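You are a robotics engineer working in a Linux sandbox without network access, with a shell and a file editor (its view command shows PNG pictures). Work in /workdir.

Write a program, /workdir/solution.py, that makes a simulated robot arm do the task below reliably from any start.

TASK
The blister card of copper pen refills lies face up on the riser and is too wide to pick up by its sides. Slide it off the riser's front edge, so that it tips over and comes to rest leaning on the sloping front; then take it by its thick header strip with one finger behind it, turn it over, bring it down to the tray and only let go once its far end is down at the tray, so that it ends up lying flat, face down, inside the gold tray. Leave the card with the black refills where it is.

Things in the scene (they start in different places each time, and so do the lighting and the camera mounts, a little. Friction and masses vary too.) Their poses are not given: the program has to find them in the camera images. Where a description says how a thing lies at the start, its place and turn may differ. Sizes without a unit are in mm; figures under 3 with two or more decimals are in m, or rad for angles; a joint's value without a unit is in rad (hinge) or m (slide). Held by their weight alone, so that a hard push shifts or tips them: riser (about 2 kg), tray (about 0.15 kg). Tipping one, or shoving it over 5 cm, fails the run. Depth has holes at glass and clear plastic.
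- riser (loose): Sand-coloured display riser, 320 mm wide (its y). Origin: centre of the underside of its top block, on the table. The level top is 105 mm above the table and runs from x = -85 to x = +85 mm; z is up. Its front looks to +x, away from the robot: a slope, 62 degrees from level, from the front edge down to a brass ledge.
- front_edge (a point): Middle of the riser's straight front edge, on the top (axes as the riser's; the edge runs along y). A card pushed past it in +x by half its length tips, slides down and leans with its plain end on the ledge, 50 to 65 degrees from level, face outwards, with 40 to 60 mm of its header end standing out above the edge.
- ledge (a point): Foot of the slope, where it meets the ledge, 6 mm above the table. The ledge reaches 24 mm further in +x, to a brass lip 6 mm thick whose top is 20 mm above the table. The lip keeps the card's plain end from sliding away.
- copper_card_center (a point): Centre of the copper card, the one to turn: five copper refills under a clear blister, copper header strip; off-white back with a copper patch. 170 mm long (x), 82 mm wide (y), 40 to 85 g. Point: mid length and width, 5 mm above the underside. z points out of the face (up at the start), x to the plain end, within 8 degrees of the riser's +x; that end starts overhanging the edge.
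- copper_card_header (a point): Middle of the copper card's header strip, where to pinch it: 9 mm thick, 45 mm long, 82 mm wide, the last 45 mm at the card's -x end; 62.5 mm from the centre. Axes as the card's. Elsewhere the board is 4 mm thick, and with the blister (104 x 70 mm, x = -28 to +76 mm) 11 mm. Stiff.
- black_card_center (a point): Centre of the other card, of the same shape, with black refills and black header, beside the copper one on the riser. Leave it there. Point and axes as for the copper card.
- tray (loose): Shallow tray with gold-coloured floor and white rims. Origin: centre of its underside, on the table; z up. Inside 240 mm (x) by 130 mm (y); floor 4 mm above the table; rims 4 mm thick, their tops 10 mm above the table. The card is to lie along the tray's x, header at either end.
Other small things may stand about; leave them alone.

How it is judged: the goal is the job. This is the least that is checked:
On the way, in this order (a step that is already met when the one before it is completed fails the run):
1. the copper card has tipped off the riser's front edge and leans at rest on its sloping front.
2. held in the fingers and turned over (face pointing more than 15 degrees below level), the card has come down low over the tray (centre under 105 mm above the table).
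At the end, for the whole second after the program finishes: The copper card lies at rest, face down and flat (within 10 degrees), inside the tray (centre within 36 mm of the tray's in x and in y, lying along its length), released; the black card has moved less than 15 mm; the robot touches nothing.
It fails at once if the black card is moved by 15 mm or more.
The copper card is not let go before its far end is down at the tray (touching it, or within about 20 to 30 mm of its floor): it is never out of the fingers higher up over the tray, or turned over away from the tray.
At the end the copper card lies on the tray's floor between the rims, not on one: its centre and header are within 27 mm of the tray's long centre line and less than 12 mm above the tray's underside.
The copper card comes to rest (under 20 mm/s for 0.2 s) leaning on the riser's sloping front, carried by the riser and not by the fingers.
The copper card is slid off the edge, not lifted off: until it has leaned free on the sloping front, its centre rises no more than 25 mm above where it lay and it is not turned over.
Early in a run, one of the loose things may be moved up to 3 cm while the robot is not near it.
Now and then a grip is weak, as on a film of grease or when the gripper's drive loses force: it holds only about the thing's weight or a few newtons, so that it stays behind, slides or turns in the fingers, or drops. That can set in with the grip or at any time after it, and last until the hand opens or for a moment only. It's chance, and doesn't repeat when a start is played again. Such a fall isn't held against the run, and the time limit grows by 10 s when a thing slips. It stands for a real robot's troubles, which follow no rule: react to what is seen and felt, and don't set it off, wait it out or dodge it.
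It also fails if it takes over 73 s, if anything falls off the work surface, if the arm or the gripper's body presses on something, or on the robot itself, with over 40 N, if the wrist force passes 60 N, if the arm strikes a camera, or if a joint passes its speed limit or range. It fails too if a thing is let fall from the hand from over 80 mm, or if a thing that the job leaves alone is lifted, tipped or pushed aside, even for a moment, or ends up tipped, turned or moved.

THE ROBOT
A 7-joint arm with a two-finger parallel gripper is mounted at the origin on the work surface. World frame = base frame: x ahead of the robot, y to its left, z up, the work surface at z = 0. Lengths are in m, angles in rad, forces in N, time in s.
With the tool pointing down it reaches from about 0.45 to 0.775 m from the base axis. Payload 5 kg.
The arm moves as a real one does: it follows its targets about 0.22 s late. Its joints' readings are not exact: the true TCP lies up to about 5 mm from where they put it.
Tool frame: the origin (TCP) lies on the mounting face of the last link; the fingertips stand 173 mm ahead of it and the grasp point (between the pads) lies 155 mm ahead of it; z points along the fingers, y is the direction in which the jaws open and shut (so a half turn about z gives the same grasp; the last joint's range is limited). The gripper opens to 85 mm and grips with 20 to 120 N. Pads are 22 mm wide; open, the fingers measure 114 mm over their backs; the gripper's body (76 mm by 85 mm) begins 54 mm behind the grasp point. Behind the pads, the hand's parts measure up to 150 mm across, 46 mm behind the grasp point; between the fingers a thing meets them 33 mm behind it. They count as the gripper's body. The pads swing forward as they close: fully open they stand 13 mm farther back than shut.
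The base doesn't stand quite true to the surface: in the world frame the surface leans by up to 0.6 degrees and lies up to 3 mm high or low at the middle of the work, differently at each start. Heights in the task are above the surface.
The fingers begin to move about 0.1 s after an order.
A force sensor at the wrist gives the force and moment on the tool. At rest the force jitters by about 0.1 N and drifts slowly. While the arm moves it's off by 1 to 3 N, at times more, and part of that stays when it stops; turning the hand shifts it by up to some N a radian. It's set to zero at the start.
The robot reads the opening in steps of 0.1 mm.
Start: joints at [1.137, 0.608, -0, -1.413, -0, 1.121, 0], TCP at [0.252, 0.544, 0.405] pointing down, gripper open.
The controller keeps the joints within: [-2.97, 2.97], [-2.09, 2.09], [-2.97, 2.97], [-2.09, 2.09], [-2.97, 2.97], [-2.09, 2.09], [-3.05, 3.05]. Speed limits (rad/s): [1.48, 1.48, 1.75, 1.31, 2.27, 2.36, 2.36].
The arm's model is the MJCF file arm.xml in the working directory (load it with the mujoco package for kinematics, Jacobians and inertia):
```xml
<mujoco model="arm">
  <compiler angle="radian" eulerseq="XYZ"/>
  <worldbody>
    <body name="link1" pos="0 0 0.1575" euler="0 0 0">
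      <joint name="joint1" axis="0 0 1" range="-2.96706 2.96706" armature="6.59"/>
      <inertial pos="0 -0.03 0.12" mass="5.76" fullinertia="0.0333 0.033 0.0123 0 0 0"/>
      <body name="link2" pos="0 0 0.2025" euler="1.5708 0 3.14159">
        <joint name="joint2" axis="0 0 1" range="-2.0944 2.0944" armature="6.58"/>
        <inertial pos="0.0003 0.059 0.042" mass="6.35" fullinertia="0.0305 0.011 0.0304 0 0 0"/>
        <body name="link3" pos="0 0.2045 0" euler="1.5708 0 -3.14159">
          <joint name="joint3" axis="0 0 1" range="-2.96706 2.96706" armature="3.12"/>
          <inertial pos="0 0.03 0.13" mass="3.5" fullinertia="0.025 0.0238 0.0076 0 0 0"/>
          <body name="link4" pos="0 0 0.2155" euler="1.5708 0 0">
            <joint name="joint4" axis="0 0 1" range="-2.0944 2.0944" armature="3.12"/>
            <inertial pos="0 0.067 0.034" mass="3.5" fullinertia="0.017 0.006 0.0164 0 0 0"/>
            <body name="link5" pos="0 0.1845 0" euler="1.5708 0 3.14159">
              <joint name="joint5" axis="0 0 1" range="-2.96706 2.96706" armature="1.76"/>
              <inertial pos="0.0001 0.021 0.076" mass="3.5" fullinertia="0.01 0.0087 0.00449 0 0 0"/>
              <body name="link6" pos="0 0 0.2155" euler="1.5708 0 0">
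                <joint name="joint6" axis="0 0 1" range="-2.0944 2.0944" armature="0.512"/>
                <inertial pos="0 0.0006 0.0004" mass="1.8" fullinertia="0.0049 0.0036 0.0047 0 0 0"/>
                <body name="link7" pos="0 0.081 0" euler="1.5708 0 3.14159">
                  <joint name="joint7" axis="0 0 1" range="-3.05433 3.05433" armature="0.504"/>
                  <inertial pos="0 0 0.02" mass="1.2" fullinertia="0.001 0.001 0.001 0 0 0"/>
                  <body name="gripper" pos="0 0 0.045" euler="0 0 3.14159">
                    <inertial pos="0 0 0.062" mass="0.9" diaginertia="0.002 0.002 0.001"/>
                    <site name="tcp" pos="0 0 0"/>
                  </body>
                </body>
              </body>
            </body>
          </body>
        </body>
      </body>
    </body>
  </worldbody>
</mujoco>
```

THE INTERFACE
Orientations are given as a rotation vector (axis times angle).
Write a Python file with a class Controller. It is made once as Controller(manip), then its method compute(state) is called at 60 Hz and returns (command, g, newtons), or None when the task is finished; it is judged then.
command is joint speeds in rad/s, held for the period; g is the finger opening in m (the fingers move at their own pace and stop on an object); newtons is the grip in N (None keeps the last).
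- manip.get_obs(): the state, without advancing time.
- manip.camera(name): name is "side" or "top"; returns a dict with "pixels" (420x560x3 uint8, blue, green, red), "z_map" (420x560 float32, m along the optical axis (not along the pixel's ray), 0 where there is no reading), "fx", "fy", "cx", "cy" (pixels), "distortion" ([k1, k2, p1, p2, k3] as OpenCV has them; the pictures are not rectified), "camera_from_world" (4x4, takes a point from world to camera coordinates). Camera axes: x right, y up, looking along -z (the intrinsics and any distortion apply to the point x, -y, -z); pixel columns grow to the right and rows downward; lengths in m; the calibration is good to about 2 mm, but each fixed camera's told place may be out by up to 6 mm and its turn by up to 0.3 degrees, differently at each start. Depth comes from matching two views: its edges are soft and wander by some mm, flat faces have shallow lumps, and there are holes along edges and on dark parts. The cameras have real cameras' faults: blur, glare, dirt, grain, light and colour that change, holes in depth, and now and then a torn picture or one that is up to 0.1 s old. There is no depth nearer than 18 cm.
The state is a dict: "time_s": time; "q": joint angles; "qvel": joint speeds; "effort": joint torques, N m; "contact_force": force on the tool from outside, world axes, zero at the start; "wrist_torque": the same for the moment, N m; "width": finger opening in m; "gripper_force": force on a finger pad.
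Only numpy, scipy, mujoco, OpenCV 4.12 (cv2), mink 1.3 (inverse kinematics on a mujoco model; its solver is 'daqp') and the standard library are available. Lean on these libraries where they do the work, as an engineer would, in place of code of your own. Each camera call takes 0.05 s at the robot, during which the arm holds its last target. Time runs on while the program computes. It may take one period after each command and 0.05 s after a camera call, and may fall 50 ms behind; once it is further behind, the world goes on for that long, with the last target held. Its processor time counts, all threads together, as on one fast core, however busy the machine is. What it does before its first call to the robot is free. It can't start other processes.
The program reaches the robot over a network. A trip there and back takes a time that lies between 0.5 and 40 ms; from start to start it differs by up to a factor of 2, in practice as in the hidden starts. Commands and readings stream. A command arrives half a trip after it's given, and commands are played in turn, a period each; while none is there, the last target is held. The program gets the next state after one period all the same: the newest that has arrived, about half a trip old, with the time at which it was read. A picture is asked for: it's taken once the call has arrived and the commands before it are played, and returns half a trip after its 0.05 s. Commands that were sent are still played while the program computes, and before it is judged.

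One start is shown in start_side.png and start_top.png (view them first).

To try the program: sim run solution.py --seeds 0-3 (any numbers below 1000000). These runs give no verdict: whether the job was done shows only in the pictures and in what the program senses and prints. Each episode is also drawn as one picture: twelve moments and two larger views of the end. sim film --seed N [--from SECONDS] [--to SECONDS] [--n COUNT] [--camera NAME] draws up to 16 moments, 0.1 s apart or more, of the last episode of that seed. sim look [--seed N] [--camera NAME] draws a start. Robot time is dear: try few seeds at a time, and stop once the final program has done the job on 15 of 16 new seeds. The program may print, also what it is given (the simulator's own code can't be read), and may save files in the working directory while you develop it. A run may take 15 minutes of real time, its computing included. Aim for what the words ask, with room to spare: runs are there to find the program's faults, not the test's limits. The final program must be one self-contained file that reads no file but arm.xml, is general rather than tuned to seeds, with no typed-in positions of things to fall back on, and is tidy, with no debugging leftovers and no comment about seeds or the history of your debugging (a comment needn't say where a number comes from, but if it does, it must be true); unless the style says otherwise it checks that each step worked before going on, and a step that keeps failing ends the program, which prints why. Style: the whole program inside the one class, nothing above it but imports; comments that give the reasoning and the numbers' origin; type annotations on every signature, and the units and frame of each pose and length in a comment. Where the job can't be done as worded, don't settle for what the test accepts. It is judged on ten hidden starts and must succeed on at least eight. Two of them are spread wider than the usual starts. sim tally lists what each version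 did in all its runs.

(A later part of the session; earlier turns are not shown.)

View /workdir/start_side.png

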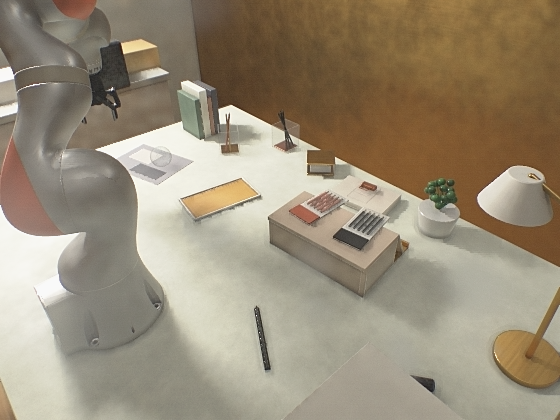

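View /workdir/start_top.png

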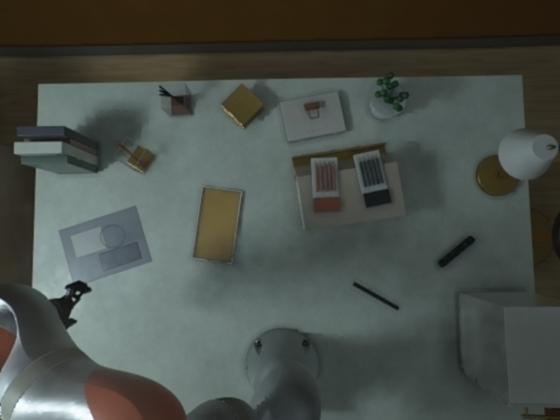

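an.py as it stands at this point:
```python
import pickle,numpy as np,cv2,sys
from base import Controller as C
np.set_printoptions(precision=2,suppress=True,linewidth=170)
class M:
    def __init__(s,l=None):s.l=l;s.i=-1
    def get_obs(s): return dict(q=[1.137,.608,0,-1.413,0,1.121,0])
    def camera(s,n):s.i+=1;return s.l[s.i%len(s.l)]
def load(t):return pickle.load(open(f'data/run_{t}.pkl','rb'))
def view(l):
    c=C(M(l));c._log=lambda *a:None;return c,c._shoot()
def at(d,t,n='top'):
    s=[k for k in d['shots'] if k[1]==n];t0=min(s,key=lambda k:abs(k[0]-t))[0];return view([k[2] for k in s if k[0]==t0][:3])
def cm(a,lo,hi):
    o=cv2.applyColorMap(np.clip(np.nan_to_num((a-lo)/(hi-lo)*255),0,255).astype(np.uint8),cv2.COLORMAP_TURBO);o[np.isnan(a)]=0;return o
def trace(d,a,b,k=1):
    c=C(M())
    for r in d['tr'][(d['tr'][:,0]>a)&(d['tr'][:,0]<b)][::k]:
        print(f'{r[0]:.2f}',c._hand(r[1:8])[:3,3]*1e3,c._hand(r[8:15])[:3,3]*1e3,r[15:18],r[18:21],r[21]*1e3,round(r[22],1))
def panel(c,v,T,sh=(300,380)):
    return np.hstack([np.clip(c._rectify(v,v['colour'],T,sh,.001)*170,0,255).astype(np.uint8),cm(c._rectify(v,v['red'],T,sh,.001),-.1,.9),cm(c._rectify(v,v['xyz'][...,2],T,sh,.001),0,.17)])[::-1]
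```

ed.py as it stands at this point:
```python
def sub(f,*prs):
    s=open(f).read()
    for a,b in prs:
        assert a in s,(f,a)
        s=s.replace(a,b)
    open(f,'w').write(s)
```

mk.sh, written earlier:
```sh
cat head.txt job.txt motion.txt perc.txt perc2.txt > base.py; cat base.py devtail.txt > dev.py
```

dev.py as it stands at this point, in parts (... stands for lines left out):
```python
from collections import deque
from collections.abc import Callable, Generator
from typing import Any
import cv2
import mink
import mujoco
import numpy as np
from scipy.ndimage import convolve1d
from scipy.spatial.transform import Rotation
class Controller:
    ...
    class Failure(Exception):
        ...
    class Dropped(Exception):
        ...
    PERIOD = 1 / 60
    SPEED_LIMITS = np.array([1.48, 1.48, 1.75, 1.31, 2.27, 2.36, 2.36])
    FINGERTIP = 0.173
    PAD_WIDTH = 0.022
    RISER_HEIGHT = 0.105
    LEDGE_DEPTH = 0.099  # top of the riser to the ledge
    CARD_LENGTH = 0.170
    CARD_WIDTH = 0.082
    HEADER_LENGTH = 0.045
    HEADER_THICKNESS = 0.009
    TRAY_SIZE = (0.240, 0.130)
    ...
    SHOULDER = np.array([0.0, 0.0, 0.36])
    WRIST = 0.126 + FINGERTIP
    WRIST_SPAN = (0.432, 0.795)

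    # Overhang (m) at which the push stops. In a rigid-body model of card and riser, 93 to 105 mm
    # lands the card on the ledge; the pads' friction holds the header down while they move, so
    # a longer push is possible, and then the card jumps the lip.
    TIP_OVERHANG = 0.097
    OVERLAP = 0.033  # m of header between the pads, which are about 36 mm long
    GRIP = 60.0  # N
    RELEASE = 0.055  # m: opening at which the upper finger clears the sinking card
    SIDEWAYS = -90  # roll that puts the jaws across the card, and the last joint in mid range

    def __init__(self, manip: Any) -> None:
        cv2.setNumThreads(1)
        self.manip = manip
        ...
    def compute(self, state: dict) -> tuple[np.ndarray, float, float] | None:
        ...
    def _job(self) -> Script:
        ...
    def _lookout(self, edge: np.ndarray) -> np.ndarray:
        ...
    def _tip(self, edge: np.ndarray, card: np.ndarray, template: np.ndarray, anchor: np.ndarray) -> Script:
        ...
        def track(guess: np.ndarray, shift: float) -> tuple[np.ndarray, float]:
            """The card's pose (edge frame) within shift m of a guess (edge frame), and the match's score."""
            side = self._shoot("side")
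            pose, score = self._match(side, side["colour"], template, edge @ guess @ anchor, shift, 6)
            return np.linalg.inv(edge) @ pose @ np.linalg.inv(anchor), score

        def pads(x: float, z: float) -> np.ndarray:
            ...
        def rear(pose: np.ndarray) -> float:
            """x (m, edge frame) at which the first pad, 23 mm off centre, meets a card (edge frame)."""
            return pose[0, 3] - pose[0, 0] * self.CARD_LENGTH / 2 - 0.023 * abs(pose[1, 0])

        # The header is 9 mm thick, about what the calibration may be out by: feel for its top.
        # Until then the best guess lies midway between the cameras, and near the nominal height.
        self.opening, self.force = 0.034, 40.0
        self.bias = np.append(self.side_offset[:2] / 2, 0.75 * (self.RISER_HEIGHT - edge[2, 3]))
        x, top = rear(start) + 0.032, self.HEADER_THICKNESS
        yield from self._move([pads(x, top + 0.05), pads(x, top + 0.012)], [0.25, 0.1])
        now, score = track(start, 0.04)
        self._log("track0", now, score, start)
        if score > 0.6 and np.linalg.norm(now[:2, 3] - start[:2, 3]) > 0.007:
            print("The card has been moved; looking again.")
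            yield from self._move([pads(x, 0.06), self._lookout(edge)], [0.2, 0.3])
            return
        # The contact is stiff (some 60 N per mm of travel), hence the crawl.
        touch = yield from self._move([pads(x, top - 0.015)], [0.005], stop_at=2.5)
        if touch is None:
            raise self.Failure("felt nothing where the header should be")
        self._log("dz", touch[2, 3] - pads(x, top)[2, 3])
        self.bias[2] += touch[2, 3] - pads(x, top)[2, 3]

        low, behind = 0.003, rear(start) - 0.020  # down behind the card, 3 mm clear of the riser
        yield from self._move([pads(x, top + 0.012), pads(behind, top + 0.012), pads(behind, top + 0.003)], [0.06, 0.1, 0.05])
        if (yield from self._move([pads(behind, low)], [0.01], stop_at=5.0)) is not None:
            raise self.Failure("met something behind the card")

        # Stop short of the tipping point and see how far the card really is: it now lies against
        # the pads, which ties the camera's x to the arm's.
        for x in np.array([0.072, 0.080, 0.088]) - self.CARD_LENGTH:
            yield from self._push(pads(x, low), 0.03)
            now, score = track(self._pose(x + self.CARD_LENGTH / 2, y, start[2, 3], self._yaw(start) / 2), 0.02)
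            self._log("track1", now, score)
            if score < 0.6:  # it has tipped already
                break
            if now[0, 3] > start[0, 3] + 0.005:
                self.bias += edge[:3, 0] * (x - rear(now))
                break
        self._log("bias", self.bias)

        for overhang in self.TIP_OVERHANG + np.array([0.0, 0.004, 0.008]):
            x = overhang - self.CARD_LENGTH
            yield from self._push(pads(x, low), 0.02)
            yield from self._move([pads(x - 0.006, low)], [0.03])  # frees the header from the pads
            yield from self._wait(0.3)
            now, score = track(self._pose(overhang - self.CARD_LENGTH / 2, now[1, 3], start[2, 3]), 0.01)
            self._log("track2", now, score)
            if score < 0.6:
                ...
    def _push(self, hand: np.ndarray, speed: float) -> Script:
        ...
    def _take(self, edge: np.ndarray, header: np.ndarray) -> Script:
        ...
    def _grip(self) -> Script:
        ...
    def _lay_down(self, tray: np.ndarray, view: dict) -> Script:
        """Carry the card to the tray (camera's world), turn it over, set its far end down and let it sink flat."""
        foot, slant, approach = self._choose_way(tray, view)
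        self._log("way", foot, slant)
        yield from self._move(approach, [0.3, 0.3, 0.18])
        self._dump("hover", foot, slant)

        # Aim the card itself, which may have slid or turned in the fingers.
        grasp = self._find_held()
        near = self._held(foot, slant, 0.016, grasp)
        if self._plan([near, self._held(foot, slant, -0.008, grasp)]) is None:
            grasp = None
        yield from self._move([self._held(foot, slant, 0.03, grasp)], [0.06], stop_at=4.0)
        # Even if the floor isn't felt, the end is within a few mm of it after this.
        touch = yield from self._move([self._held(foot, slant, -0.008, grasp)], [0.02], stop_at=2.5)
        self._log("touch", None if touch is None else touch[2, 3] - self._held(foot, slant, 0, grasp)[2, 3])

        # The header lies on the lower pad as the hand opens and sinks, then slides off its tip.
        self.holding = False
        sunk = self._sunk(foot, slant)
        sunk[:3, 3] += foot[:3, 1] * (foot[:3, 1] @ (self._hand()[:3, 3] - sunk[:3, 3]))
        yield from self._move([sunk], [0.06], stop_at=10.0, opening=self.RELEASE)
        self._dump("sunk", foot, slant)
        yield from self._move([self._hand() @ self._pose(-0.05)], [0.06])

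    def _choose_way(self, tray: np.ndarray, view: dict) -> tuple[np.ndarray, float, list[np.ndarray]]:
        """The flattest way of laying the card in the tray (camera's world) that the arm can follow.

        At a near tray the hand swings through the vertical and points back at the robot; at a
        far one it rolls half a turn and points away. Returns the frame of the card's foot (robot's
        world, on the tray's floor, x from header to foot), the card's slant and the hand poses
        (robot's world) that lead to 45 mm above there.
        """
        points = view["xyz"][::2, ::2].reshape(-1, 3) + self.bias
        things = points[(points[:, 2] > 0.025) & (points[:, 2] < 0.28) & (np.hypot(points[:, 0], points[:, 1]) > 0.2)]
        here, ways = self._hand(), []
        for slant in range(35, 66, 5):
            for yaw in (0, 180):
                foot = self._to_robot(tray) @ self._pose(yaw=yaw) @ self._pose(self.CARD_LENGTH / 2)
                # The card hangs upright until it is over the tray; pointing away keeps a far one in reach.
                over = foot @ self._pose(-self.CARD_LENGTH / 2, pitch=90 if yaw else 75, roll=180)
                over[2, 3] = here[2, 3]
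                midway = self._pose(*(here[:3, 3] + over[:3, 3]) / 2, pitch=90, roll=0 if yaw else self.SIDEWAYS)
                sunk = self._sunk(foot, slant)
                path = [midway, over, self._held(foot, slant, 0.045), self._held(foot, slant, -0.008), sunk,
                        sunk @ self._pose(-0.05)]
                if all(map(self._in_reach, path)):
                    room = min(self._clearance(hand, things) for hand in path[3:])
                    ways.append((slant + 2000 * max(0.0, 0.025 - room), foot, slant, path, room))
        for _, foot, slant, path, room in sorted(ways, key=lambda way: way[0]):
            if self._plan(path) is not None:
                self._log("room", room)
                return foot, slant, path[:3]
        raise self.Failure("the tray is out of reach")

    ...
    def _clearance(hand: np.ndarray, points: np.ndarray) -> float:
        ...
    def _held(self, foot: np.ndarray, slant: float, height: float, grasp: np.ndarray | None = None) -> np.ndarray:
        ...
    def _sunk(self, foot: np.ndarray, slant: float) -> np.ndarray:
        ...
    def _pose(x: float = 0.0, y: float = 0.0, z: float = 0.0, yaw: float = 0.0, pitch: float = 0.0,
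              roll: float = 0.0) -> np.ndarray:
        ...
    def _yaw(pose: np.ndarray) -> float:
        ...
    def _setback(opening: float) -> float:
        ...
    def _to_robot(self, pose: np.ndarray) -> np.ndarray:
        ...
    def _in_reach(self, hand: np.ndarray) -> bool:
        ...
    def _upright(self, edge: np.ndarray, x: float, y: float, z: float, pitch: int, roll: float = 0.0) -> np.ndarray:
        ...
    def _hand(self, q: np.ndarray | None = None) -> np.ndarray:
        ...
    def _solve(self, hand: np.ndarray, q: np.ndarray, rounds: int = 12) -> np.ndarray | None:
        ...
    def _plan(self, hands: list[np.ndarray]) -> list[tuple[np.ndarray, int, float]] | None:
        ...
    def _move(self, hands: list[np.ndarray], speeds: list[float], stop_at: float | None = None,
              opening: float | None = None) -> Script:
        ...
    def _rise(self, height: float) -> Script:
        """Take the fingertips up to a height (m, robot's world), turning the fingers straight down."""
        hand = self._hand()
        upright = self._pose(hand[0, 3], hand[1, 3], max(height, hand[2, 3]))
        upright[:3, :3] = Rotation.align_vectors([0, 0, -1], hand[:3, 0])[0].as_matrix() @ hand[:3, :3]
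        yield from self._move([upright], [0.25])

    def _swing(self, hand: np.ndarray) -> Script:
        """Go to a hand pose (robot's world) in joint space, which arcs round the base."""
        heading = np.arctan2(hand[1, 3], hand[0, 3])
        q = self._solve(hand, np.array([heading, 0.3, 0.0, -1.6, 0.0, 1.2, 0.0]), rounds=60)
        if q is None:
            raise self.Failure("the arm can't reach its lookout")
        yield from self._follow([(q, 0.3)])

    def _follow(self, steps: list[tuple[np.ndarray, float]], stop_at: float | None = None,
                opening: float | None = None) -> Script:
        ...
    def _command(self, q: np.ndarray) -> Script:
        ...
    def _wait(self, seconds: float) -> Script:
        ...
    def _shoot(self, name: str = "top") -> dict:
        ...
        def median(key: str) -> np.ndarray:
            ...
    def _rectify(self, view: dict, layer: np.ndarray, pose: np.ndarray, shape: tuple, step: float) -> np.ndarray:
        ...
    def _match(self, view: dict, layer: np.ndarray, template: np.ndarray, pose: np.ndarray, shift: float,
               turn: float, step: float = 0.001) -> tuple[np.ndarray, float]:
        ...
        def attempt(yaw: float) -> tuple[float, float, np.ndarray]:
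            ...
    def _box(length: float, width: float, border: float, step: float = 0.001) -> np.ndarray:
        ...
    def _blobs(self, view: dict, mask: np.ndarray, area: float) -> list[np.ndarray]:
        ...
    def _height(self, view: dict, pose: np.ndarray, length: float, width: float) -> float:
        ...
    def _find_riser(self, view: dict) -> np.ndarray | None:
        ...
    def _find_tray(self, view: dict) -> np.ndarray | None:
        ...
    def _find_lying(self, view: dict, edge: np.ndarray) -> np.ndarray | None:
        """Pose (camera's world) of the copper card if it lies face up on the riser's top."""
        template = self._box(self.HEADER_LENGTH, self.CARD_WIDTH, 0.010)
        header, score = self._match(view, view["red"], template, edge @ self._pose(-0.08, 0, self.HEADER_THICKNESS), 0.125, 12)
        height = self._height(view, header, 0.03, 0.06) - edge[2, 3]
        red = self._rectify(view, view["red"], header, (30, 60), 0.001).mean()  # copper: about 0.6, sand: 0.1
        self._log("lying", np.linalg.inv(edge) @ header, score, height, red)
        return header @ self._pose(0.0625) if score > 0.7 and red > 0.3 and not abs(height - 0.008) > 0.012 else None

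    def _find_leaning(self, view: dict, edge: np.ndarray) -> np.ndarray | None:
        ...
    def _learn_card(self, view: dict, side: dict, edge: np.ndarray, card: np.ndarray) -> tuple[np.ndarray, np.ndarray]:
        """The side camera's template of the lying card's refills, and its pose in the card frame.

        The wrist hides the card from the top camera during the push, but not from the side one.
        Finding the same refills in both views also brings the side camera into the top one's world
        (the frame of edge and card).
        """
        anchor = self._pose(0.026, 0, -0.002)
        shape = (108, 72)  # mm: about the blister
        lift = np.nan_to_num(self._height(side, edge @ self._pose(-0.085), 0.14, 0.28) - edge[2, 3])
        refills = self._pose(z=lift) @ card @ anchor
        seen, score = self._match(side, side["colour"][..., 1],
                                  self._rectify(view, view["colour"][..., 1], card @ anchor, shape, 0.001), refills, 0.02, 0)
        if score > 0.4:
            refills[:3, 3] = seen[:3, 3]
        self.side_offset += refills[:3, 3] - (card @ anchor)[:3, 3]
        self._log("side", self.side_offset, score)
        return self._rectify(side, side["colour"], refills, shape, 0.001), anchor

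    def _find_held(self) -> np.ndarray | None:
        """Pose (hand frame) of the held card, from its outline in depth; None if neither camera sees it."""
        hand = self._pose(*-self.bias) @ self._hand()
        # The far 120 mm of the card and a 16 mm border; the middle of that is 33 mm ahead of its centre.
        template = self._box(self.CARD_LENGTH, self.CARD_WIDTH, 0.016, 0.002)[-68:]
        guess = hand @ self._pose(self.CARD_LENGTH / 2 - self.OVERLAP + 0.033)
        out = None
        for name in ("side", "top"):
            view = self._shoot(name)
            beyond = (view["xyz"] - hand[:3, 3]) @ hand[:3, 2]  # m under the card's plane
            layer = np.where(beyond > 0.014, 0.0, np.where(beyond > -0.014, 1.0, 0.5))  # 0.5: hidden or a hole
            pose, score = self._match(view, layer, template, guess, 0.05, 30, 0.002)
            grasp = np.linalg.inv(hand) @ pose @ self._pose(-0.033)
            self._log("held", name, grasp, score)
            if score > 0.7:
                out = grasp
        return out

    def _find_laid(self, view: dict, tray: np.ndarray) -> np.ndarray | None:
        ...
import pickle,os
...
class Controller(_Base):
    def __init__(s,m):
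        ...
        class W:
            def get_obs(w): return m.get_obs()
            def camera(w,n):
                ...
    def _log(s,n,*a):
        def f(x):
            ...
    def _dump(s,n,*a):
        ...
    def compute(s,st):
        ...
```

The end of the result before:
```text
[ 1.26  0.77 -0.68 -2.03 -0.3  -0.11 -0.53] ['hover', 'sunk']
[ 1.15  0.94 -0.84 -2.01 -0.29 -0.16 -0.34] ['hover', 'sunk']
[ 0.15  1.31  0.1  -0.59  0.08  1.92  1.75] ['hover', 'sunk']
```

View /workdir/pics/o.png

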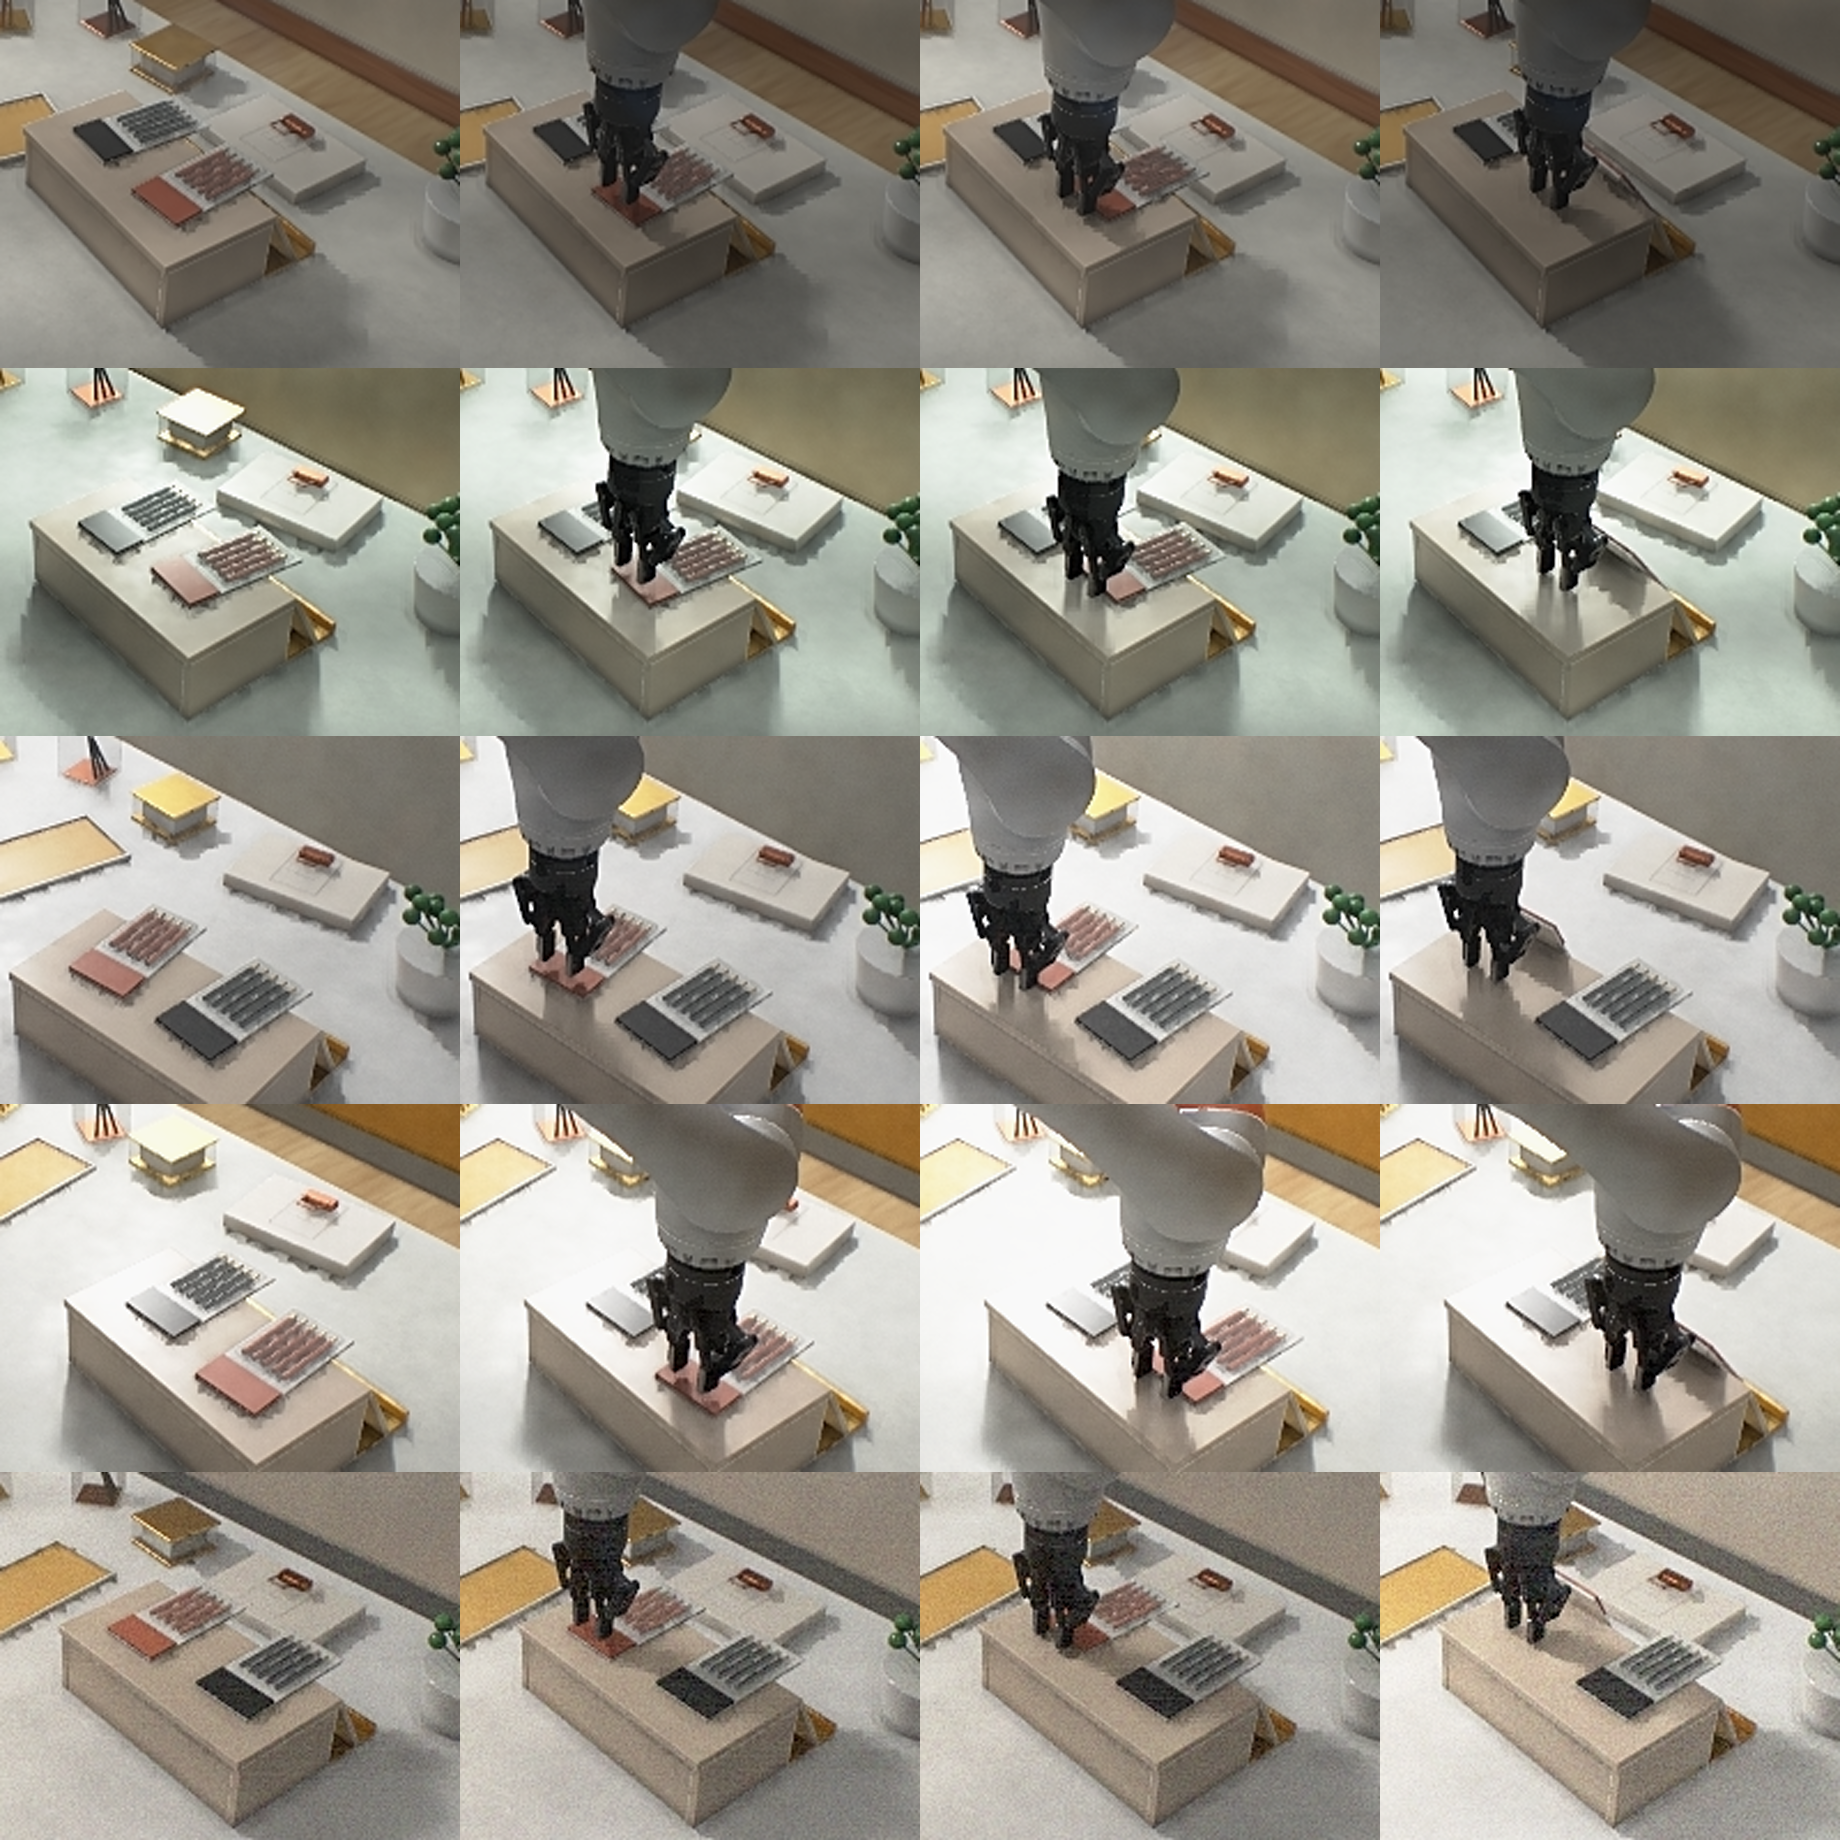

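```bash
cd /workdir; cat > tt.py <<'E'
from an import *
d=load('c1d35c');trace(d,38.9,40.1,3)
for t in('ce538c','c1d35c','2a8f37','dc4b64','f9d2e7','37f02d','ac1fe3','2210c6'):
    d=load(t);S=[s[2] for s in d['shots'] if s[1]=='side'];T=[s[2] for s in d['shots'] if s[1]=='top']
    for k in S+T:k['z_map']=k['z_map'].astype(np.float32)
    c,v=view([T[1]]);e=c._find_riser(v);k=c._find_lying(v,e)
    def sh(i):c.manip=M([S[i]]);return c._shoot('side')
    c._learn_card(v,sh(0),e,k);V=[sh(i) for i in range(4)];st=np.linalg.inv(e)@k
    print(t)
    for name,f in(('red',lambda w:w['red']),('logg',lambda w:cv2.GaussianBlur(np.log(w['colour'][...,1]+.05),(0,0),.7)),('logc',lambda w:cv2.GaussianBlur(np.log(w['colour']+.05),(0,0),.7))):
      for x0,x1 in((25,81),(40,81)):
        a=c._pose((x0+x1)/2e3,0,-.002);tp=c._rectify(V[0],f(V[0]),k@a,(x1-x0,72),.001);o=''
        for i,g,s in((1,st,.04),(2,c._pose(-.013,st[1,3],.009),.02),(3,c._pose(.012,st[1,3],.009),.01)):
            p,sc=c._match(V[i],f(V[i]),tp,e@g@a,s,6);p=np.linalg.inv(e)@p@np.linalg.inv(a)
            o+=f' | {(p[0,3]-(st[0,3] if i==1 else 0))*1e3:5.1f} {(p[1,3]-st[1,3])*1e3:5.1f} {c._yaw(p):4.1f} {sc:.2f}'
        print('  ',name.ljust(5),x0,o)
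E
python tt.py
```

```text
38.92 [518.41 315.09 112.66] [518.45 315.05 108.17] [-1.08 -0.29 -1.09] [-0.16  0.84  0.01] 8.107 58.3
38.97 [518.42 315.08 111.66] [518.46 315.03 107.18] [-1.15 -0.35 -0.67] [-0.15  0.74  0.01] 8.107 58.5
39.02 [518.46 315.12 110.72] [518.4  315.09 115.51] [-2.21 -0.1   2.94] [-0.07  0.29  0.07] 8.107 59.3
39.07 [518.43 315.11 110.48] [518.4  315.09 115.51] [-0.97 -0.44  1.19] [-0.12  0.14  0.02] 8.107 59.0
39.12 [518.4  315.07 111.31] [518.42 315.09 111.34] [-0.85 -0.51 -0.57] [-0.14  0.78  0.01] 8.107 58.6
39.17 [518.4  315.03 111.96] [518.42 315.09 111.34] [-0.96 -0.29 -0.22] [-0.15  0.81  0.01] 8.107 58.6
39.22 [518.41 315.06 112.04] [518.42 315.09 111.34] [-1.05 -0.14 -0.77] [-0.14  0.83  0.01] 8.107 58.6
39.27 [518.4  315.05 111.91] [518.42 315.09 111.34] [-1.12 -0.38 -0.9 ] [-0.15  0.84  0.01] 8.107 58.6
39.32 [518.4  315.04 111.75] [518.42 315.09 111.33] [-0.97 -0.34 -0.81] [-0.15  0.84  0.01] 8.107 58.6
39.37 [518.4  315.04 111.62] [518.39 315.08 111.25] [-1.22 -0.14 -1.28] [-0.16  0.84  0.01] 8.107 58.6
39.42 [518.4  315.04 111.52] [518.25 315.06 110.94] [-1.01 -0.26 -0.91] [-0.15  0.81  0.01] 8.107 58.7
39.47 [518.39 315.05 111.43] [517.92 315.   110.2 ] [-0.97 -0.06 -0.62] [-0.15  0.77  0.01] 8.107 58.7
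39.52 [518.35 315.05 111.28] [517.35 314.9  108.91] [-0.97 -0.21 -0.18] [-0.15  0.64  0.01] 8.107 58.8
39.57 [518.26 315.06 111.01] [516.51 314.77 107.05] [-1.35 -0.31  1.43] [-0.13  0.39  0.  ] 8.107 59.0
39.62 [518.05 315.14 110.52] [515.44 314.63 104.73] [-3.51  0.01  6.1 ] [-0.04 -0.06  0.08] 8.107 59.6
39.67 [517.76 315.2  109.77] [517.72 316.51 111.26] [-5.86  0.26 12.09] [ 0.12 -0.83  0.19] 8.107 60.5
39.72 [517.35 315.28 108.81] [520.53 316.   116.51] [-2.68  0.52  3.55] [-0.    0.1   0.11] 9.075 10.3
39.77 [517.31 315.13 108.99] [517.88 315.16 110.05] [-1.61 -0.38 -1.34] [-0.15  0.78  0.01] 10.164 0.4
39.82 [517.87 315.16 110.25] [517.88 315.16 110.05] [-0.94 -0.26  0.18] [-0.13  0.71  0.01] 10.164 0.1
39.87 [518.1  315.22 110.74] [517.88 315.16 110.05] [-1.13 -0.28 -0.22] [-0.14  0.75  0.01] 10.164 0.1
39.92 [518.14 315.14 110.73] [517.88 315.16 110.05] [-1.47 -0.57 -0.26] [-0.15  0.76  0.01] 10.164 0.1
ce538c
   red   25  |   1.1  -0.8  6.0 0.97 | -19.7  -6.2  4.0 0.98 |   1.2   1.7  7.5 0.44
   red   40  |   1.1  -0.9  6.0 0.99 | -19.7  -6.7  4.0 0.98 |   1.8   8.8  1.0 0.21
   logg  25  |   9.8   6.5 -2.5 0.82 | -18.8  -5.6  3.5 0.97 |   1.2  -1.7 -7.5 0.45
   logg  40  |   0.8   3.2  2.0 0.98 | -18.8  -6.1  3.5 0.97 |   1.8   1.1  4.0 0.37
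   logc  25  |  10.9   7.5 -2.5 0.81 | -18.8  -5.6  3.5 0.96 |   1.2  -1.7 -7.5 0.44
   logc  40  |   0.8   3.7  1.5 0.97 | -18.8  -6.1  3.5 0.97 |   1.7   0.5  4.5 0.38
c1d35c
   red   25  |  -0.1  -1.4 -4.0 0.99 | -20.0   5.5 -0.5 0.96 |  21.7  -0.7  7.5 -0.06
   red   40  |  -0.1  -1.6 -4.0 0.99 | -20.7   7.6 -3.0 0.98 |  23.5 -14.5  7.5 0.32
   logg  25  |  -0.1  -1.4 -4.0 0.98 | -20.8   7.6 -1.5 0.95 |  21.3   2.3  7.5 0.07
   logg  40  |  -0.2  -2.6 -3.0 0.99 | -21.6   9.2 -3.5 0.97 |  21.9  -2.6  7.5 0.25
   logc  25  |  -0.1  -1.4 -4.0 0.98 | -20.8   7.6 -1.5 0.94 |  21.5   1.3  7.5 0.09
   logc  40  |  -0.2  -2.1 -3.5 0.98 | -21.6   8.6 -3.0 0.97 |  23.3 -13.5  7.5 0.28
2a8f37
   red   25  |   0.1   0.9 -7.0 0.99 | -21.1   2.9 -6.5 0.94 |   1.2  -1.7 -7.5 -0.24
   red   40  |   0.1   1.0 -7.0 0.99 | -21.1   4.0 -7.5 0.94 |   1.3  -0.7 -7.5 -0.31
   logg  25  |  -0.0   0.0 -6.0 0.99 | -19.1   1.7 -5.5 0.96 |  21.8   9.2  1.0 0.46
   logg  40  |   0.1   0.5 -6.5 0.99 | -19.1   1.2 -4.5 0.96 |  21.1   3.3  7.5 0.80
   logc  25  |   0.1   0.5 -6.5 0.99 | -19.1   1.7 -5.5 0.95 |  21.7   8.5  2.0 0.46
   logc  40  |   0.1   0.5 -6.5 0.99 | -19.1   1.2 -4.5 0.95 |  21.1   3.3  7.5 0.79
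dc4b64
   red   25  |  -0.0   0.0 -7.0 1.00 | -15.1   0.8 -5.0 0.98 |  23.7 -15.5  7.5 0.27
   red   40  |   0.1   0.5 -7.5 1.00 | -16.1  -0.7 -3.0 0.99 |  22.2  -7.8  2.0 0.83
   logg  25  |   0.1   0.5 -7.5 1.00 | -16.1   1.9 -6.0 0.98 |  23.7  15.5 -7.5 0.62
   logg  40  |   0.1   0.5 -7.5 1.00 | -16.2   2.2 -6.5 0.98 |  21.8  12.6 -4.0 0.83
   logc  25  |   0.1   0.5 -7.5 0.99 | -16.1   1.9 -6.0 0.97 |  23.7  15.5 -7.5 0.59
   logc  40  |   0.1   0.5 -7.5 1.00 | -16.2   2.2 -6.5 0.98 |  21.9  13.0 -4.5 0.80
f9d2e7
   red   25  |   5.8   3.5 -4.5 0.79 | -19.9  -5.1  2.0 0.96 |  22.6  12.2 -3.0 0.28
   red   40  |   2.9   4.7 -4.5 0.90 | -19.8  -5.5  3.0 0.98 |  18.2   3.4  7.0 0.36
   logg  25  |   4.2   8.6 -4.5 0.65 | -19.8  -5.6  2.5 0.96 |   2.4  12.2 -2.0 0.18
   logg  40  |  16.1   7.7 -4.5 0.77 | -18.9  -4.2  1.0 0.97 |   9.9 -18.3  7.5 0.06
   logc  25  |   5.3   9.5 -4.5 0.62 | -18.8  -5.6  2.5 0.96 |   2.4  12.2 -2.0 0.17
   logc  40  |  16.2   8.7 -4.5 0.77 | -18.9  -4.2  1.0 0.96 |   8.9 -18.5  7.5 0.07
37f02d
   red   25  |  -0.0  -0.5 -1.0 1.00 | -20.0   3.5  0.5 0.97 |   3.8  18.1 -7.5 -0.16
   red   40  |  -0.0  -0.5 -1.0 1.00 | -20.1   2.2  1.5 0.97 |   3.9  19.1 -7.5 -0.13
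   logg  25  |   0.0   0.0 -1.5 1.00 | -20.2   2.4  2.5 0.95 |   1.2   1.7  7.5 0.12
   logg  40  |   0.0   0.0 -1.5 1.00 | -20.2   1.5  3.0 0.95 |  23.7 -16.5  7.5 0.09
   logc  25  |   0.0   0.0 -1.5 0.99 | -20.2   2.4  2.5 0.95 |   1.2   1.7  7.5 0.12
   logc  40  |   0.0   0.0 -1.5 1.00 | -20.2   1.5  3.0 0.95 |  23.7 -16.5  7.5 0.11
ac1fe3
   red   25  |   7.7   5.7 -1.5 0.81 | -15.9  -7.0  1.0 0.96 |   1.2  -1.7 -7.5 0.12
   red   40  |   1.9   1.2  5.0 0.94 | -16.9  -6.6  0.5 0.97 |   3.6  -6.4 -3.0 0.09
   logg  25  |  18.7   6.4 -1.5 0.65 | -15.8  -7.5  1.5 0.96 |   2.0  -4.3  7.5 0.34
   logg  40  |   5.7   6.8 -1.5 0.88 | -16.8  -7.7  1.5 0.97 |   1.3   0.7  7.5 0.34
   logc  25  |  18.7   6.4 -1.5 0.64 | -15.8  -7.5  1.5 0.96 |   2.0  -4.3  7.5 0.34
   logc  40  |   6.7   7.7 -1.5 0.87 | -16.8  -7.7  1.5 0.96 |   1.3   0.7  7.5 0.32
2210c6
   red   25  |   0.1  -2.8  3.0 0.95 | -22.1  -2.4 -1.5 0.91 |   1.2   1.7  7.5 0.37
   red   40  |   0.1  -3.2  4.0 0.97 | -23.1   0.3 -3.5 0.95 |   2.3  -7.2  7.5 0.20
   logg  25  |   4.0   3.1 -2.5 0.93 | -23.0  -0.9 -1.0 0.93 |   1.9   3.3 -7.5 0.15
   logg  40  |   1.0   0.0  1.0 0.98 | -24.0  -0.1 -1.5 0.96 |   3.9  19.1 -7.5 -0.14
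   logc  25  |   4.0   3.1 -2.5 0.92 | -23.0  -0.9 -1.0 0.92 |   1.8   2.3 -7.5 0.14
   logc  40  |  -0.0   0.5  0.5 0.98 | -24.0  -0.1 -1.5 0.95 |   1.6   0.7 -7.0 -0.12
```

```bash
cd /workdir; python - <<'E'
from ed import sub
j=open('job.txt').read()
a=j.index("        now, score = track(start, 0.04)");b=j.index("        # The contact is stiff")
j=j[:a]+j[b:]
a=j.index("        # Aim the card itself");b=j.index("    def _choose_way")
j=j[:a]+'''        # Aim the card itself, which may have slid or turned in the fingers.
        grasp = self._find_held()
        for slant in range(slant, 71, 5):
            near, down = self._held(foot, slant, 0.03, grasp), self._held(foot, slant, -0.014, grasp)
            if self._plan([near, down]) is not None:
                break
        yield from self._move([near], [0.06], stop_at=4.0)
        # A weak grip passes on too little force to feel the floor, but the end is down all the same.
        touch = yield from self._move([down], [0.02], stop_at=2.5)
        self._log("touch", None if touch is None else touch[2, 3] - self._held(foot, slant, 0, grasp)[2, 3])

        # The header lies on the lower pad as the hand opens and sinks, then slides off its tip.
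        self.holding, self.opening = False, 0.016
        yield from self._wait(0.4)
        sunk = self._sunk(foot, slant)
        sunk[:3, 3] += foot[:3, 1] * (foot[:3, 1] @ (self._hand()[:3, 3] - sunk[:3, 3]))
        r = yield from self._move([self._attainable(sunk)], [0.06], stop_at=8.0, opening=self.RELEASE)
        self._log("sunk", r)
        self.opening = self.RELEASE
        yield from self._move([self._attainable(self._hand() @ self._pose(-0.05))], [0.06])

'''+j[b:]
open('job.txt','w').write(j)
sub('job.txt',
('side["colour"], template','side["red"], template'),
("""        if (yield from self._move([pads(behind, low)]""","""        now, score = track(start, 0.04)
        self._log("track0", now, score, start)
        if score > self.TRACKED and np.linalg.norm(now[:2, 3] - start[:2, 3]) > 0.007:
            print("The card has been moved; looking again.")
            yield from self._move([pads(behind, 0.06), self._lookout(edge)], [0.2, 0.3])
            return
        if (yield from self._move([pads(behind, low)]"""),
("if score < 0.6:  # it has tipped already","if score < self.TRACKED:  # it has tipped already"),
("            if score < 0.6:\n","            if score < self.TRACKED:\n"),
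("self._held(foot, slant, -0.008), sunk","self._held(foot, slant, -0.014), sunk"),
("def _choose_way(self, tray: np.ndarray, view: dict) -> tuple[np.ndarray, float,","def _choose_way(self, tray: np.ndarray, view: dict) -> tuple[np.ndarray, int,"))
sub('head.txt',("    GRIP = 60.0","    TRACKED = 0.8  # correlation: above 0.9 while the card lies flat, mostly under 0.5 once it has tipped\n    GRIP = 60.0"))
sub('perc2.txt',
("""        anchor = self._pose(0.026, 0, -0.002)
        shape = (108, 72)  # mm: about the blister
""","""        blister = card @ self._pose(0.026, 0, -0.002)
"""),
("refills = self._pose(z=lift) @ card @ anchor","guess = self._pose(z=lift) @ blister"),
("""card @ anchor, shape, 0.001), refills, 0.02, 0)
        if score > 0.4:
            refills[:3, 3] = seen[:3, 3]
        self.side_offset += refills[:3, 3] - (card @ anchor)[:3, 3]
""","""blister, (108, 72), 0.001), guess, 0.025, 0)
        offset = (seen if score > 0.5 else guess)[:3, 3] - blister[:3, 3]
        self.side_offset += offset
"""),
("""        return self._rectify(side, side["colour"], refills, shape, 0.001), anchor""",
"""        anchor = self._pose(0.057, 0, -0.002)  # the refills' tips: the hand hides their other ends
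        return self._rectify(side, side["red"], self._pose(*offset) @ card @ anchor, (48, 72), 0.001), anchor"""),
("red > 0.3","red > 0.25"),("copper: about 0.6","copper: about 0.5"),
("        out = None\n","        fits = []\n"),
("""            if score > 0.7:
                out = grasp
        return out
""","""            fits.append((grasp, score))
        grasp, score = max(fits, key=lambda f: f[1])
        return grasp if score > 0.75 else None
"""))
m=open('motion.txt').read()
a=m.index("    def _rise");b=m.index("    def _swing")
m=m[:a]+'''    def _attainable(self, hand: np.ndarray) -> np.ndarray:
        """A hand pose (robot's world), turned as little towards straight down as the arm needs to get there."""
        for share in np.linspace(0, 1, 11):
            if self._plan([steeper := self._steepen(hand, share)]) is not None:
                return steeper
        raise self.Failure("the arm can't get clear of the card")

    @staticmethod
    def _steepen(hand: np.ndarray, share: float) -> np.ndarray:
        """A hand pose (robot's world) turned about its fingertips by a share of the way to straight down."""
        steeper = hand.copy()
        steeper[:3, :3] = (Rotation.align_vectors([0, 0, -1], hand[:3, 0])[0] ** share).as_matrix() @ hand[:3, :3]
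        return steeper

    def _rise(self, height: float) -> Script:
        """Take the fingertips straight up to a height (m, robot's world), ending with the fingers pointing down."""
        hand = self._steepen(self._hand(), 1.0)
        hand[2, 3] = max(height, hand[2, 3])
        yield from self._move([hand], [0.25])

'''+m[b:]
open('motion.txt','w').write(m)
E
sh mk.sh; cat > r.sh <<'E'
sim run dev.py --seeds $1 | grep -v "drawn\|printed" | awk '!/leaning.* 0\.[2345][0-9]* / && !/lying.* 0\.[56][0-9]* .* /' | sed 's/peaks (.*): //'
E
sh r.sh 2,3,11,14,17,20,21,22
```

```text
seed 2: ran (48.73 s, 0.38 s of it while the program computed)
  {'wrist_N': 11.06, 'joint_speed': 0.6}
    tag ad90a9
    2.5 edge [611.2, -113.2, 107.7, -7.0]
    2.5 lying [-106.0, -64.3, 9.0, -7.0] 0.8844 0.0096 0.5347999930381775
    2.5 side [-0.0015, 0.0065, -0.001] 0.8848
    8.7 dz 0.0002
    10.4 track0 [-44.0, -71.9, 9.0, -7.0] 0.999 [-44.0, -71.9, 9.0, -7.0]
    15.0 track1 [-10.0, -66.4, 9.0, -2.0] 0.9777
    15.0 bias [-0.003, 0.0035, -0.0019]
    18.6 track2 [22.3, -55.2, 9.0, -1.5] -0.0248
    21.3 edge [610.9, -114.1, 107.5, -6.6]
    21.3 leaning [-8.4, -61.1, 29.5, -6.4] 0.8086 0.0321
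    21.3 tray [611.0, 229.2, 9.8, 19.0]
    29.6 grip 0.0081 64.7262
    31.7 room 0.0922
    31.7 way [688.4, 260.4, 7.9, 19.0] 50
    35.2 held side [3.5, 16.0, 0.0, -12.5] 0.5334
    35.2 held top [52.4, -14.9, 0.0, 1.5] 0.673
    39.0 touch -0.0025
    41.6 sunk None
    47.0 edge [611.3, -114.0, 107.3, -7.2]
    47.0 laid [4.0, 12.0, 11.0, 0.0] 0.6907
seed 3: ran (49.43 s, 0.41 s of it while the program computed)
  {'wrist_N': 10.22, 'joint_speed': 0.6}
    tag 203473
    2.6 edge [610.3, -145.4, 105.7, 1.3]
    2.6 lying [-95.4, -72.9, 9.0, -5.0] 0.8839 0.0104 0.5128999948501587
    2.6 side [0.0004, 0.006, -0.0064] 0.8774
    9.0 dz -0.0003
    10.8 track0 [-33.1, -77.9, 9.0, -5.5] 0.9865 [-33.2, -78.4, 9.0, -5.0]
    15.0 track1 [-15.1, -74.5, 9.0, -0.0] 0.9728
    15.0 bias [0.0022, 0.003, -0.0009]
    18.7 track2 [1.3, -75.7, 9.0, -7.5] 0.1595
    21.5 edge [610.9, -145.3, 105.5, 1.3]
    21.5 leaning [-9.9, -70.0, 31.7, -0.0] 0.8519 0.0304
    21.5 tray [537.7, 306.6, 5.1, -8.5]
    29.9 grip 0.0082 58.4539
    32.0 room 0.2369
    32.0 way [624.0, 297.0, 4.2, -8.5] 35
    36.2 held side [49.3, -12.1, 0.0, -3.0] 0.6585
    36.2 held top [56.2, -5.3, 0.0, 2.5] 0.9574
    39.9 touch -0.0015
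    41.8 sunk None
    47.7 edge [610.7, -146.1, 105.7, 1.2]
    47.7 laid [2.1, -3.9, 11.0, 2.0] 0.825
seed 11: ran (49.01 s, 0.41 s of it while the program computed)
  {'wrist_N': 11.43, 'joint_speed': 0.6}
    tag 44e7a4
    2.5 edge [559.6, -79.9, 99.2, -7.7]
    2.5 lying [-109.5, 82.5, 9.0, -6.0] 0.8857 0.0087 0.3928999900817871
    2.5 side [0.0072, 0.0045, 0.0076] 0.8444
    8.4 dz 0.0009
    10.2 track0 [-47.4, 76.0, 9.0, -6.0] 0.9994 [-47.4, 76.0, 9.0, -6.0]
    14.8 track1 [-20.7, 85.9, 9.0, -5.0] 0.9799
    14.8 bias [0.0129, 0.001, 0.0053]
    19.0 track2 [23.7, 69.9, 9.0, 7.5] 0.2459
    21.6 edge [558.7, -80.3, 99.4, -7.7]
    21.6 leaning [-7.7, 90.0, 28.3, -0.9] 0.8578 0.0276
    21.6 tray [513.1, 324.8, -3.5, 7.1]
    29.9 grip 0.0081 58.4571
    32.0 room 0.1595
    32.0 way [610.3, 336.3, 1.7, 7.1] 50
    35.7 held side [2.1, -39.5, -0.0, -7.5] 0.5101
    35.7 held top [58.1, -6.5, -0.0, 1.0] 0.8472
    39.5 touch -0.0028
    42.1 sunk None
    47.3 edge [559.5, -80.9, 99.4, -8.0]
    47.3 laid [24.1, -3.4, 11.0, 1.5] 0.7671
seed 14: ran (47.94 s, 0.39 s of it while the program computed)
  {'wrist_N': 9.12, 'joint_speed': 0.6}
    tag 92f8ed
    2.8 edge [519.8, -242.4, 104.6, 6.5]
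    2.8 lying [-97.2, 68.1, 9.0, 3.5] 0.8871 0.0086 0.5144000053405762
    2.8 side [-0.0019, -0.0064, 0.0013] 0.9083
    8.2 dz 0.0029
    10.0 track0 [-34.8, 71.9, 9.0, 3.5] 0.9981 [-34.8, 71.9, 9.0, 3.5]
    14.3 track1 [-20.1, 70.0, 9.0, -1.3] 0.9595
    14.3 bias [0.0065, -0.0024, 0.0033]
    18.3 track2 [4.9, 88.5, 9.0, -7.5] 0.4731
    20.9 edge [520.1, -242.5, 104.8, 6.2]
    20.9 leaning [-10.4, 69.0, 32.6, 0.0] 0.8326 0.0383
    20.9 tray [604.7, 174.2, 2.2, -10.7]
    29.0 grip 0.0081 64.5852
    31.1 room 0.204
    31.1 way [694.7, 156.0, 5.4, -10.7] 45
    34.6 held side [25.7, -19.9, -0.0, 31.5] 0.3263
    34.6 held top [59.8, -9.6, -0.0, -1.0] 0.9301
    38.5 touch -0.0065
    40.9 sunk None
    46.2 edge [520.0, -242.2, 104.6, 6.2]
    46.2 laid [0.0, -2.0, 11.0, -0.0] 0.8351
seed 17: ran (48.72 s, 0.44 s of it while the program computed)
  {'wrist_N': 8.89, 'joint_speed': 0.6}
    tag c89b4e
    2.7 edge [624.5, -198.5, 101.9, -2.2]
    2.7 lying [-108.4, 68.1, 9.0, 2.0] 0.8913 0.01 0.5192999839782715
    2.7 side [-0.0, -0.007, 0.0072] 0.8908
    8.2 dz 0.0036
    10.0 track0 [-45.9, 69.2, 9.0, 3.0] 0.9808 [-45.9, 70.2, 9.0, 2.0]
    14.6 track1 [-22.0, 69.6, 9.0, -1.0] 0.9611
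    14.6 bias [0.0094, -0.0039, 0.0059]
    18.7 track2 [2.5, 78.0, 9.0, -5.5] 0.408
    21.4 edge [624.2, -197.7, 101.6, -2.2]
    21.4 leaning [-8.6, 67.0, 29.7, -4.6] 0.8028 0.0403
    21.4 tray [575.2, 163.7, 4.8, 2.5]
    29.9 grip 0.0081 65.048
    31.9 room 0.1415
    31.9 way [669.5, 163.5, 10.7, 2.5] 55
    35.3 held side [-6.9, -6.8, -0.0, -21.5] 0.6208
    35.3 held top [51.8, -9.4, -0.0, -1.0] 0.686
    39.1 touch -0.0037
    42.0 sunk None
    47.0 edge [624.3, -198.4, 102.1, -2.4]
    47.0 lying [38.0, 116.2, 9.0, 2.0] 0.7194 -0.0977 0.22179999947547913
    47.0 laid [17.9, 8.2, 11.0, 0.5] 0.7526
seed 20: ran (48.13 s, 0.44 s of it while the program computed)
  {'wrist_N': 11.1, 'joint_speed': 0.6}
    tag 441a93
    2.6 edge [560.9, -139.9, 109.3, 0.4]
    2.6 lying [-101.8, 58.7, 9.0, 7.5] 0.8836 0.0093 0.5174000263214111
    2.6 side [-0.0016, 0.0038, -0.0035] 0.8931
    8.2 dz 0.0025
    9.9 track0 [-39.9, 66.8, 9.0, 7.5] 0.9963 [-39.9, 66.8, 9.0, 7.5]
    14.4 track1 [-17.1, 61.6, 9.0, 2.2] 0.976
    14.4 bias [0.0041, 0.0019, -0.0007]
    18.3 track2 [1.8, 69.9, 9.0, 1.5] 0.2086
    20.8 edge [562.2, -140.9, 109.1, 0.1]
    20.8 leaning [-9.9, 57.0, 31.7, 0.0] 0.8151 0.0368
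    20.8 tray [387.4, 283.3, 4.2, 12.3]
    29.1 grip 0.0081 64.6271
    31.1 room 0.0854
    31.1 way [308.5, 267.2, 3.4, -167.7] 35
    34.5 held side [49.9, -5.7, -0.0, -0.5] 0.9012
    34.5 held top [-4.3, -5.5, 0.0, 31.5] 0.3005
    38.4 touch -0.0038
    40.2 sunk None
    46.4 edge [561.5, -139.9, 108.7, 0.3]
    46.4 laid [-2.0, 2.0, 11.0, -0.0] 0.8156
seed 21: ran (49.61 s, 0.47 s of it while the program computed)
  {'wrist_N': 8.15, 'joint_speed': 0.6}
    tag 57dfd2
    2.7 edge [635.0, -210.9, 113.5, -7.0]
    2.7 lying [-96.6, 81.2, 9.0, -6.0] 0.8981 0.0088 0.5230000019073486
    2.7 side [-0.0068, -0.0066, -0.0136] 0.9121
    8.5 dz 0.0027
    10.3 track0 [-35.3, 75.8, 9.0, -7.0] 0.9787 [-34.4, 74.6, 9.0, -6.0]
    14.5 track1 [-16.1, 72.9, 9.0, 0.0] 0.9635
    14.5 bias [-0.0003, -0.0037, -0.0037]
    18.3 track2 [1.4, 68.2, 9.0, -4.5] 0.2551
    21.1 edge [635.1, -210.8, 114.0, -7.0]
    21.1 leaning [-8.3, 79.0, 29.2, -0.9] 0.8677 0.0266
    21.1 tray [447.1, 349.4, 12.8, -11.5]
    29.5 grip 0.008 60.6727
    31.6 room 0.3041
    31.6 way [530.0, 328.8, 9.1, -11.5] 35
    35.6 held side [57.2, -21.0, -0.0, -2.0] 0.7768
    35.6 held top [63.9, -9.8, 0.0, -0.5] 0.947
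    39.8 touch -0.0091
    41.5 sunk None
    47.9 edge [635.3, -211.1, 113.5, -7.1]
    47.9 laid [2.0, -2.0, 11.0, -0.0] 0.8385
seed 22: ran (48.4 s, 0.39 s of it while the program computed)
  {'wrist_N': 8.94, 'joint_speed': 0.6}
    tag e9ac22
    2.5 edge [631.4, -136.7, 102.8, 2.7]
    2.5 lying [-100.3, 71.5, 9.0, 5.0] 0.8988 0.0094 0.5103999972343445
    2.5 side [-0.0041, 0.0004, 0.0049] 0.9054
    8.4 dz 0.002
    10.2 track0 [-38.1, 77.4, 9.0, 4.5] 0.9991 [-38.0, 76.9, 9.0, 5.0]
    14.5 track1 [-20.0, 72.8, 9.0, 2.0] 0.983
    14.5 bias [0.0057, 0.0006, 0.0037]
    18.6 track2 [3.9, 54.2, 9.0, 7.5] -0.0284
    21.3 edge [632.1, -137.5, 103.1, 2.4]
    21.3 leaning [-7.8, 71.0, 28.6, -2.8] 0.797 0.0405
    21.3 tray [556.1, 196.2, 0.9, -3.5]
    29.6 grip 0.0081 64.5625
    31.7 room 0.1163
    31.7 way [477.0, 201.9, 4.6, 176.5] 50
    34.4 held side [52.3, 4.6, -0.0, -4.5] 0.8924
    34.4 held top [58.1, 2.9, 0.0, -2.0] 0.546
    38.3 touch -0.0024
    40.9 sunk None
    46.7 edge [631.8, -136.9, 102.8, 2.5]
    46.7 laid [-16.0, -1.6, 11.0, -1.5] 0.8344
8 run
```

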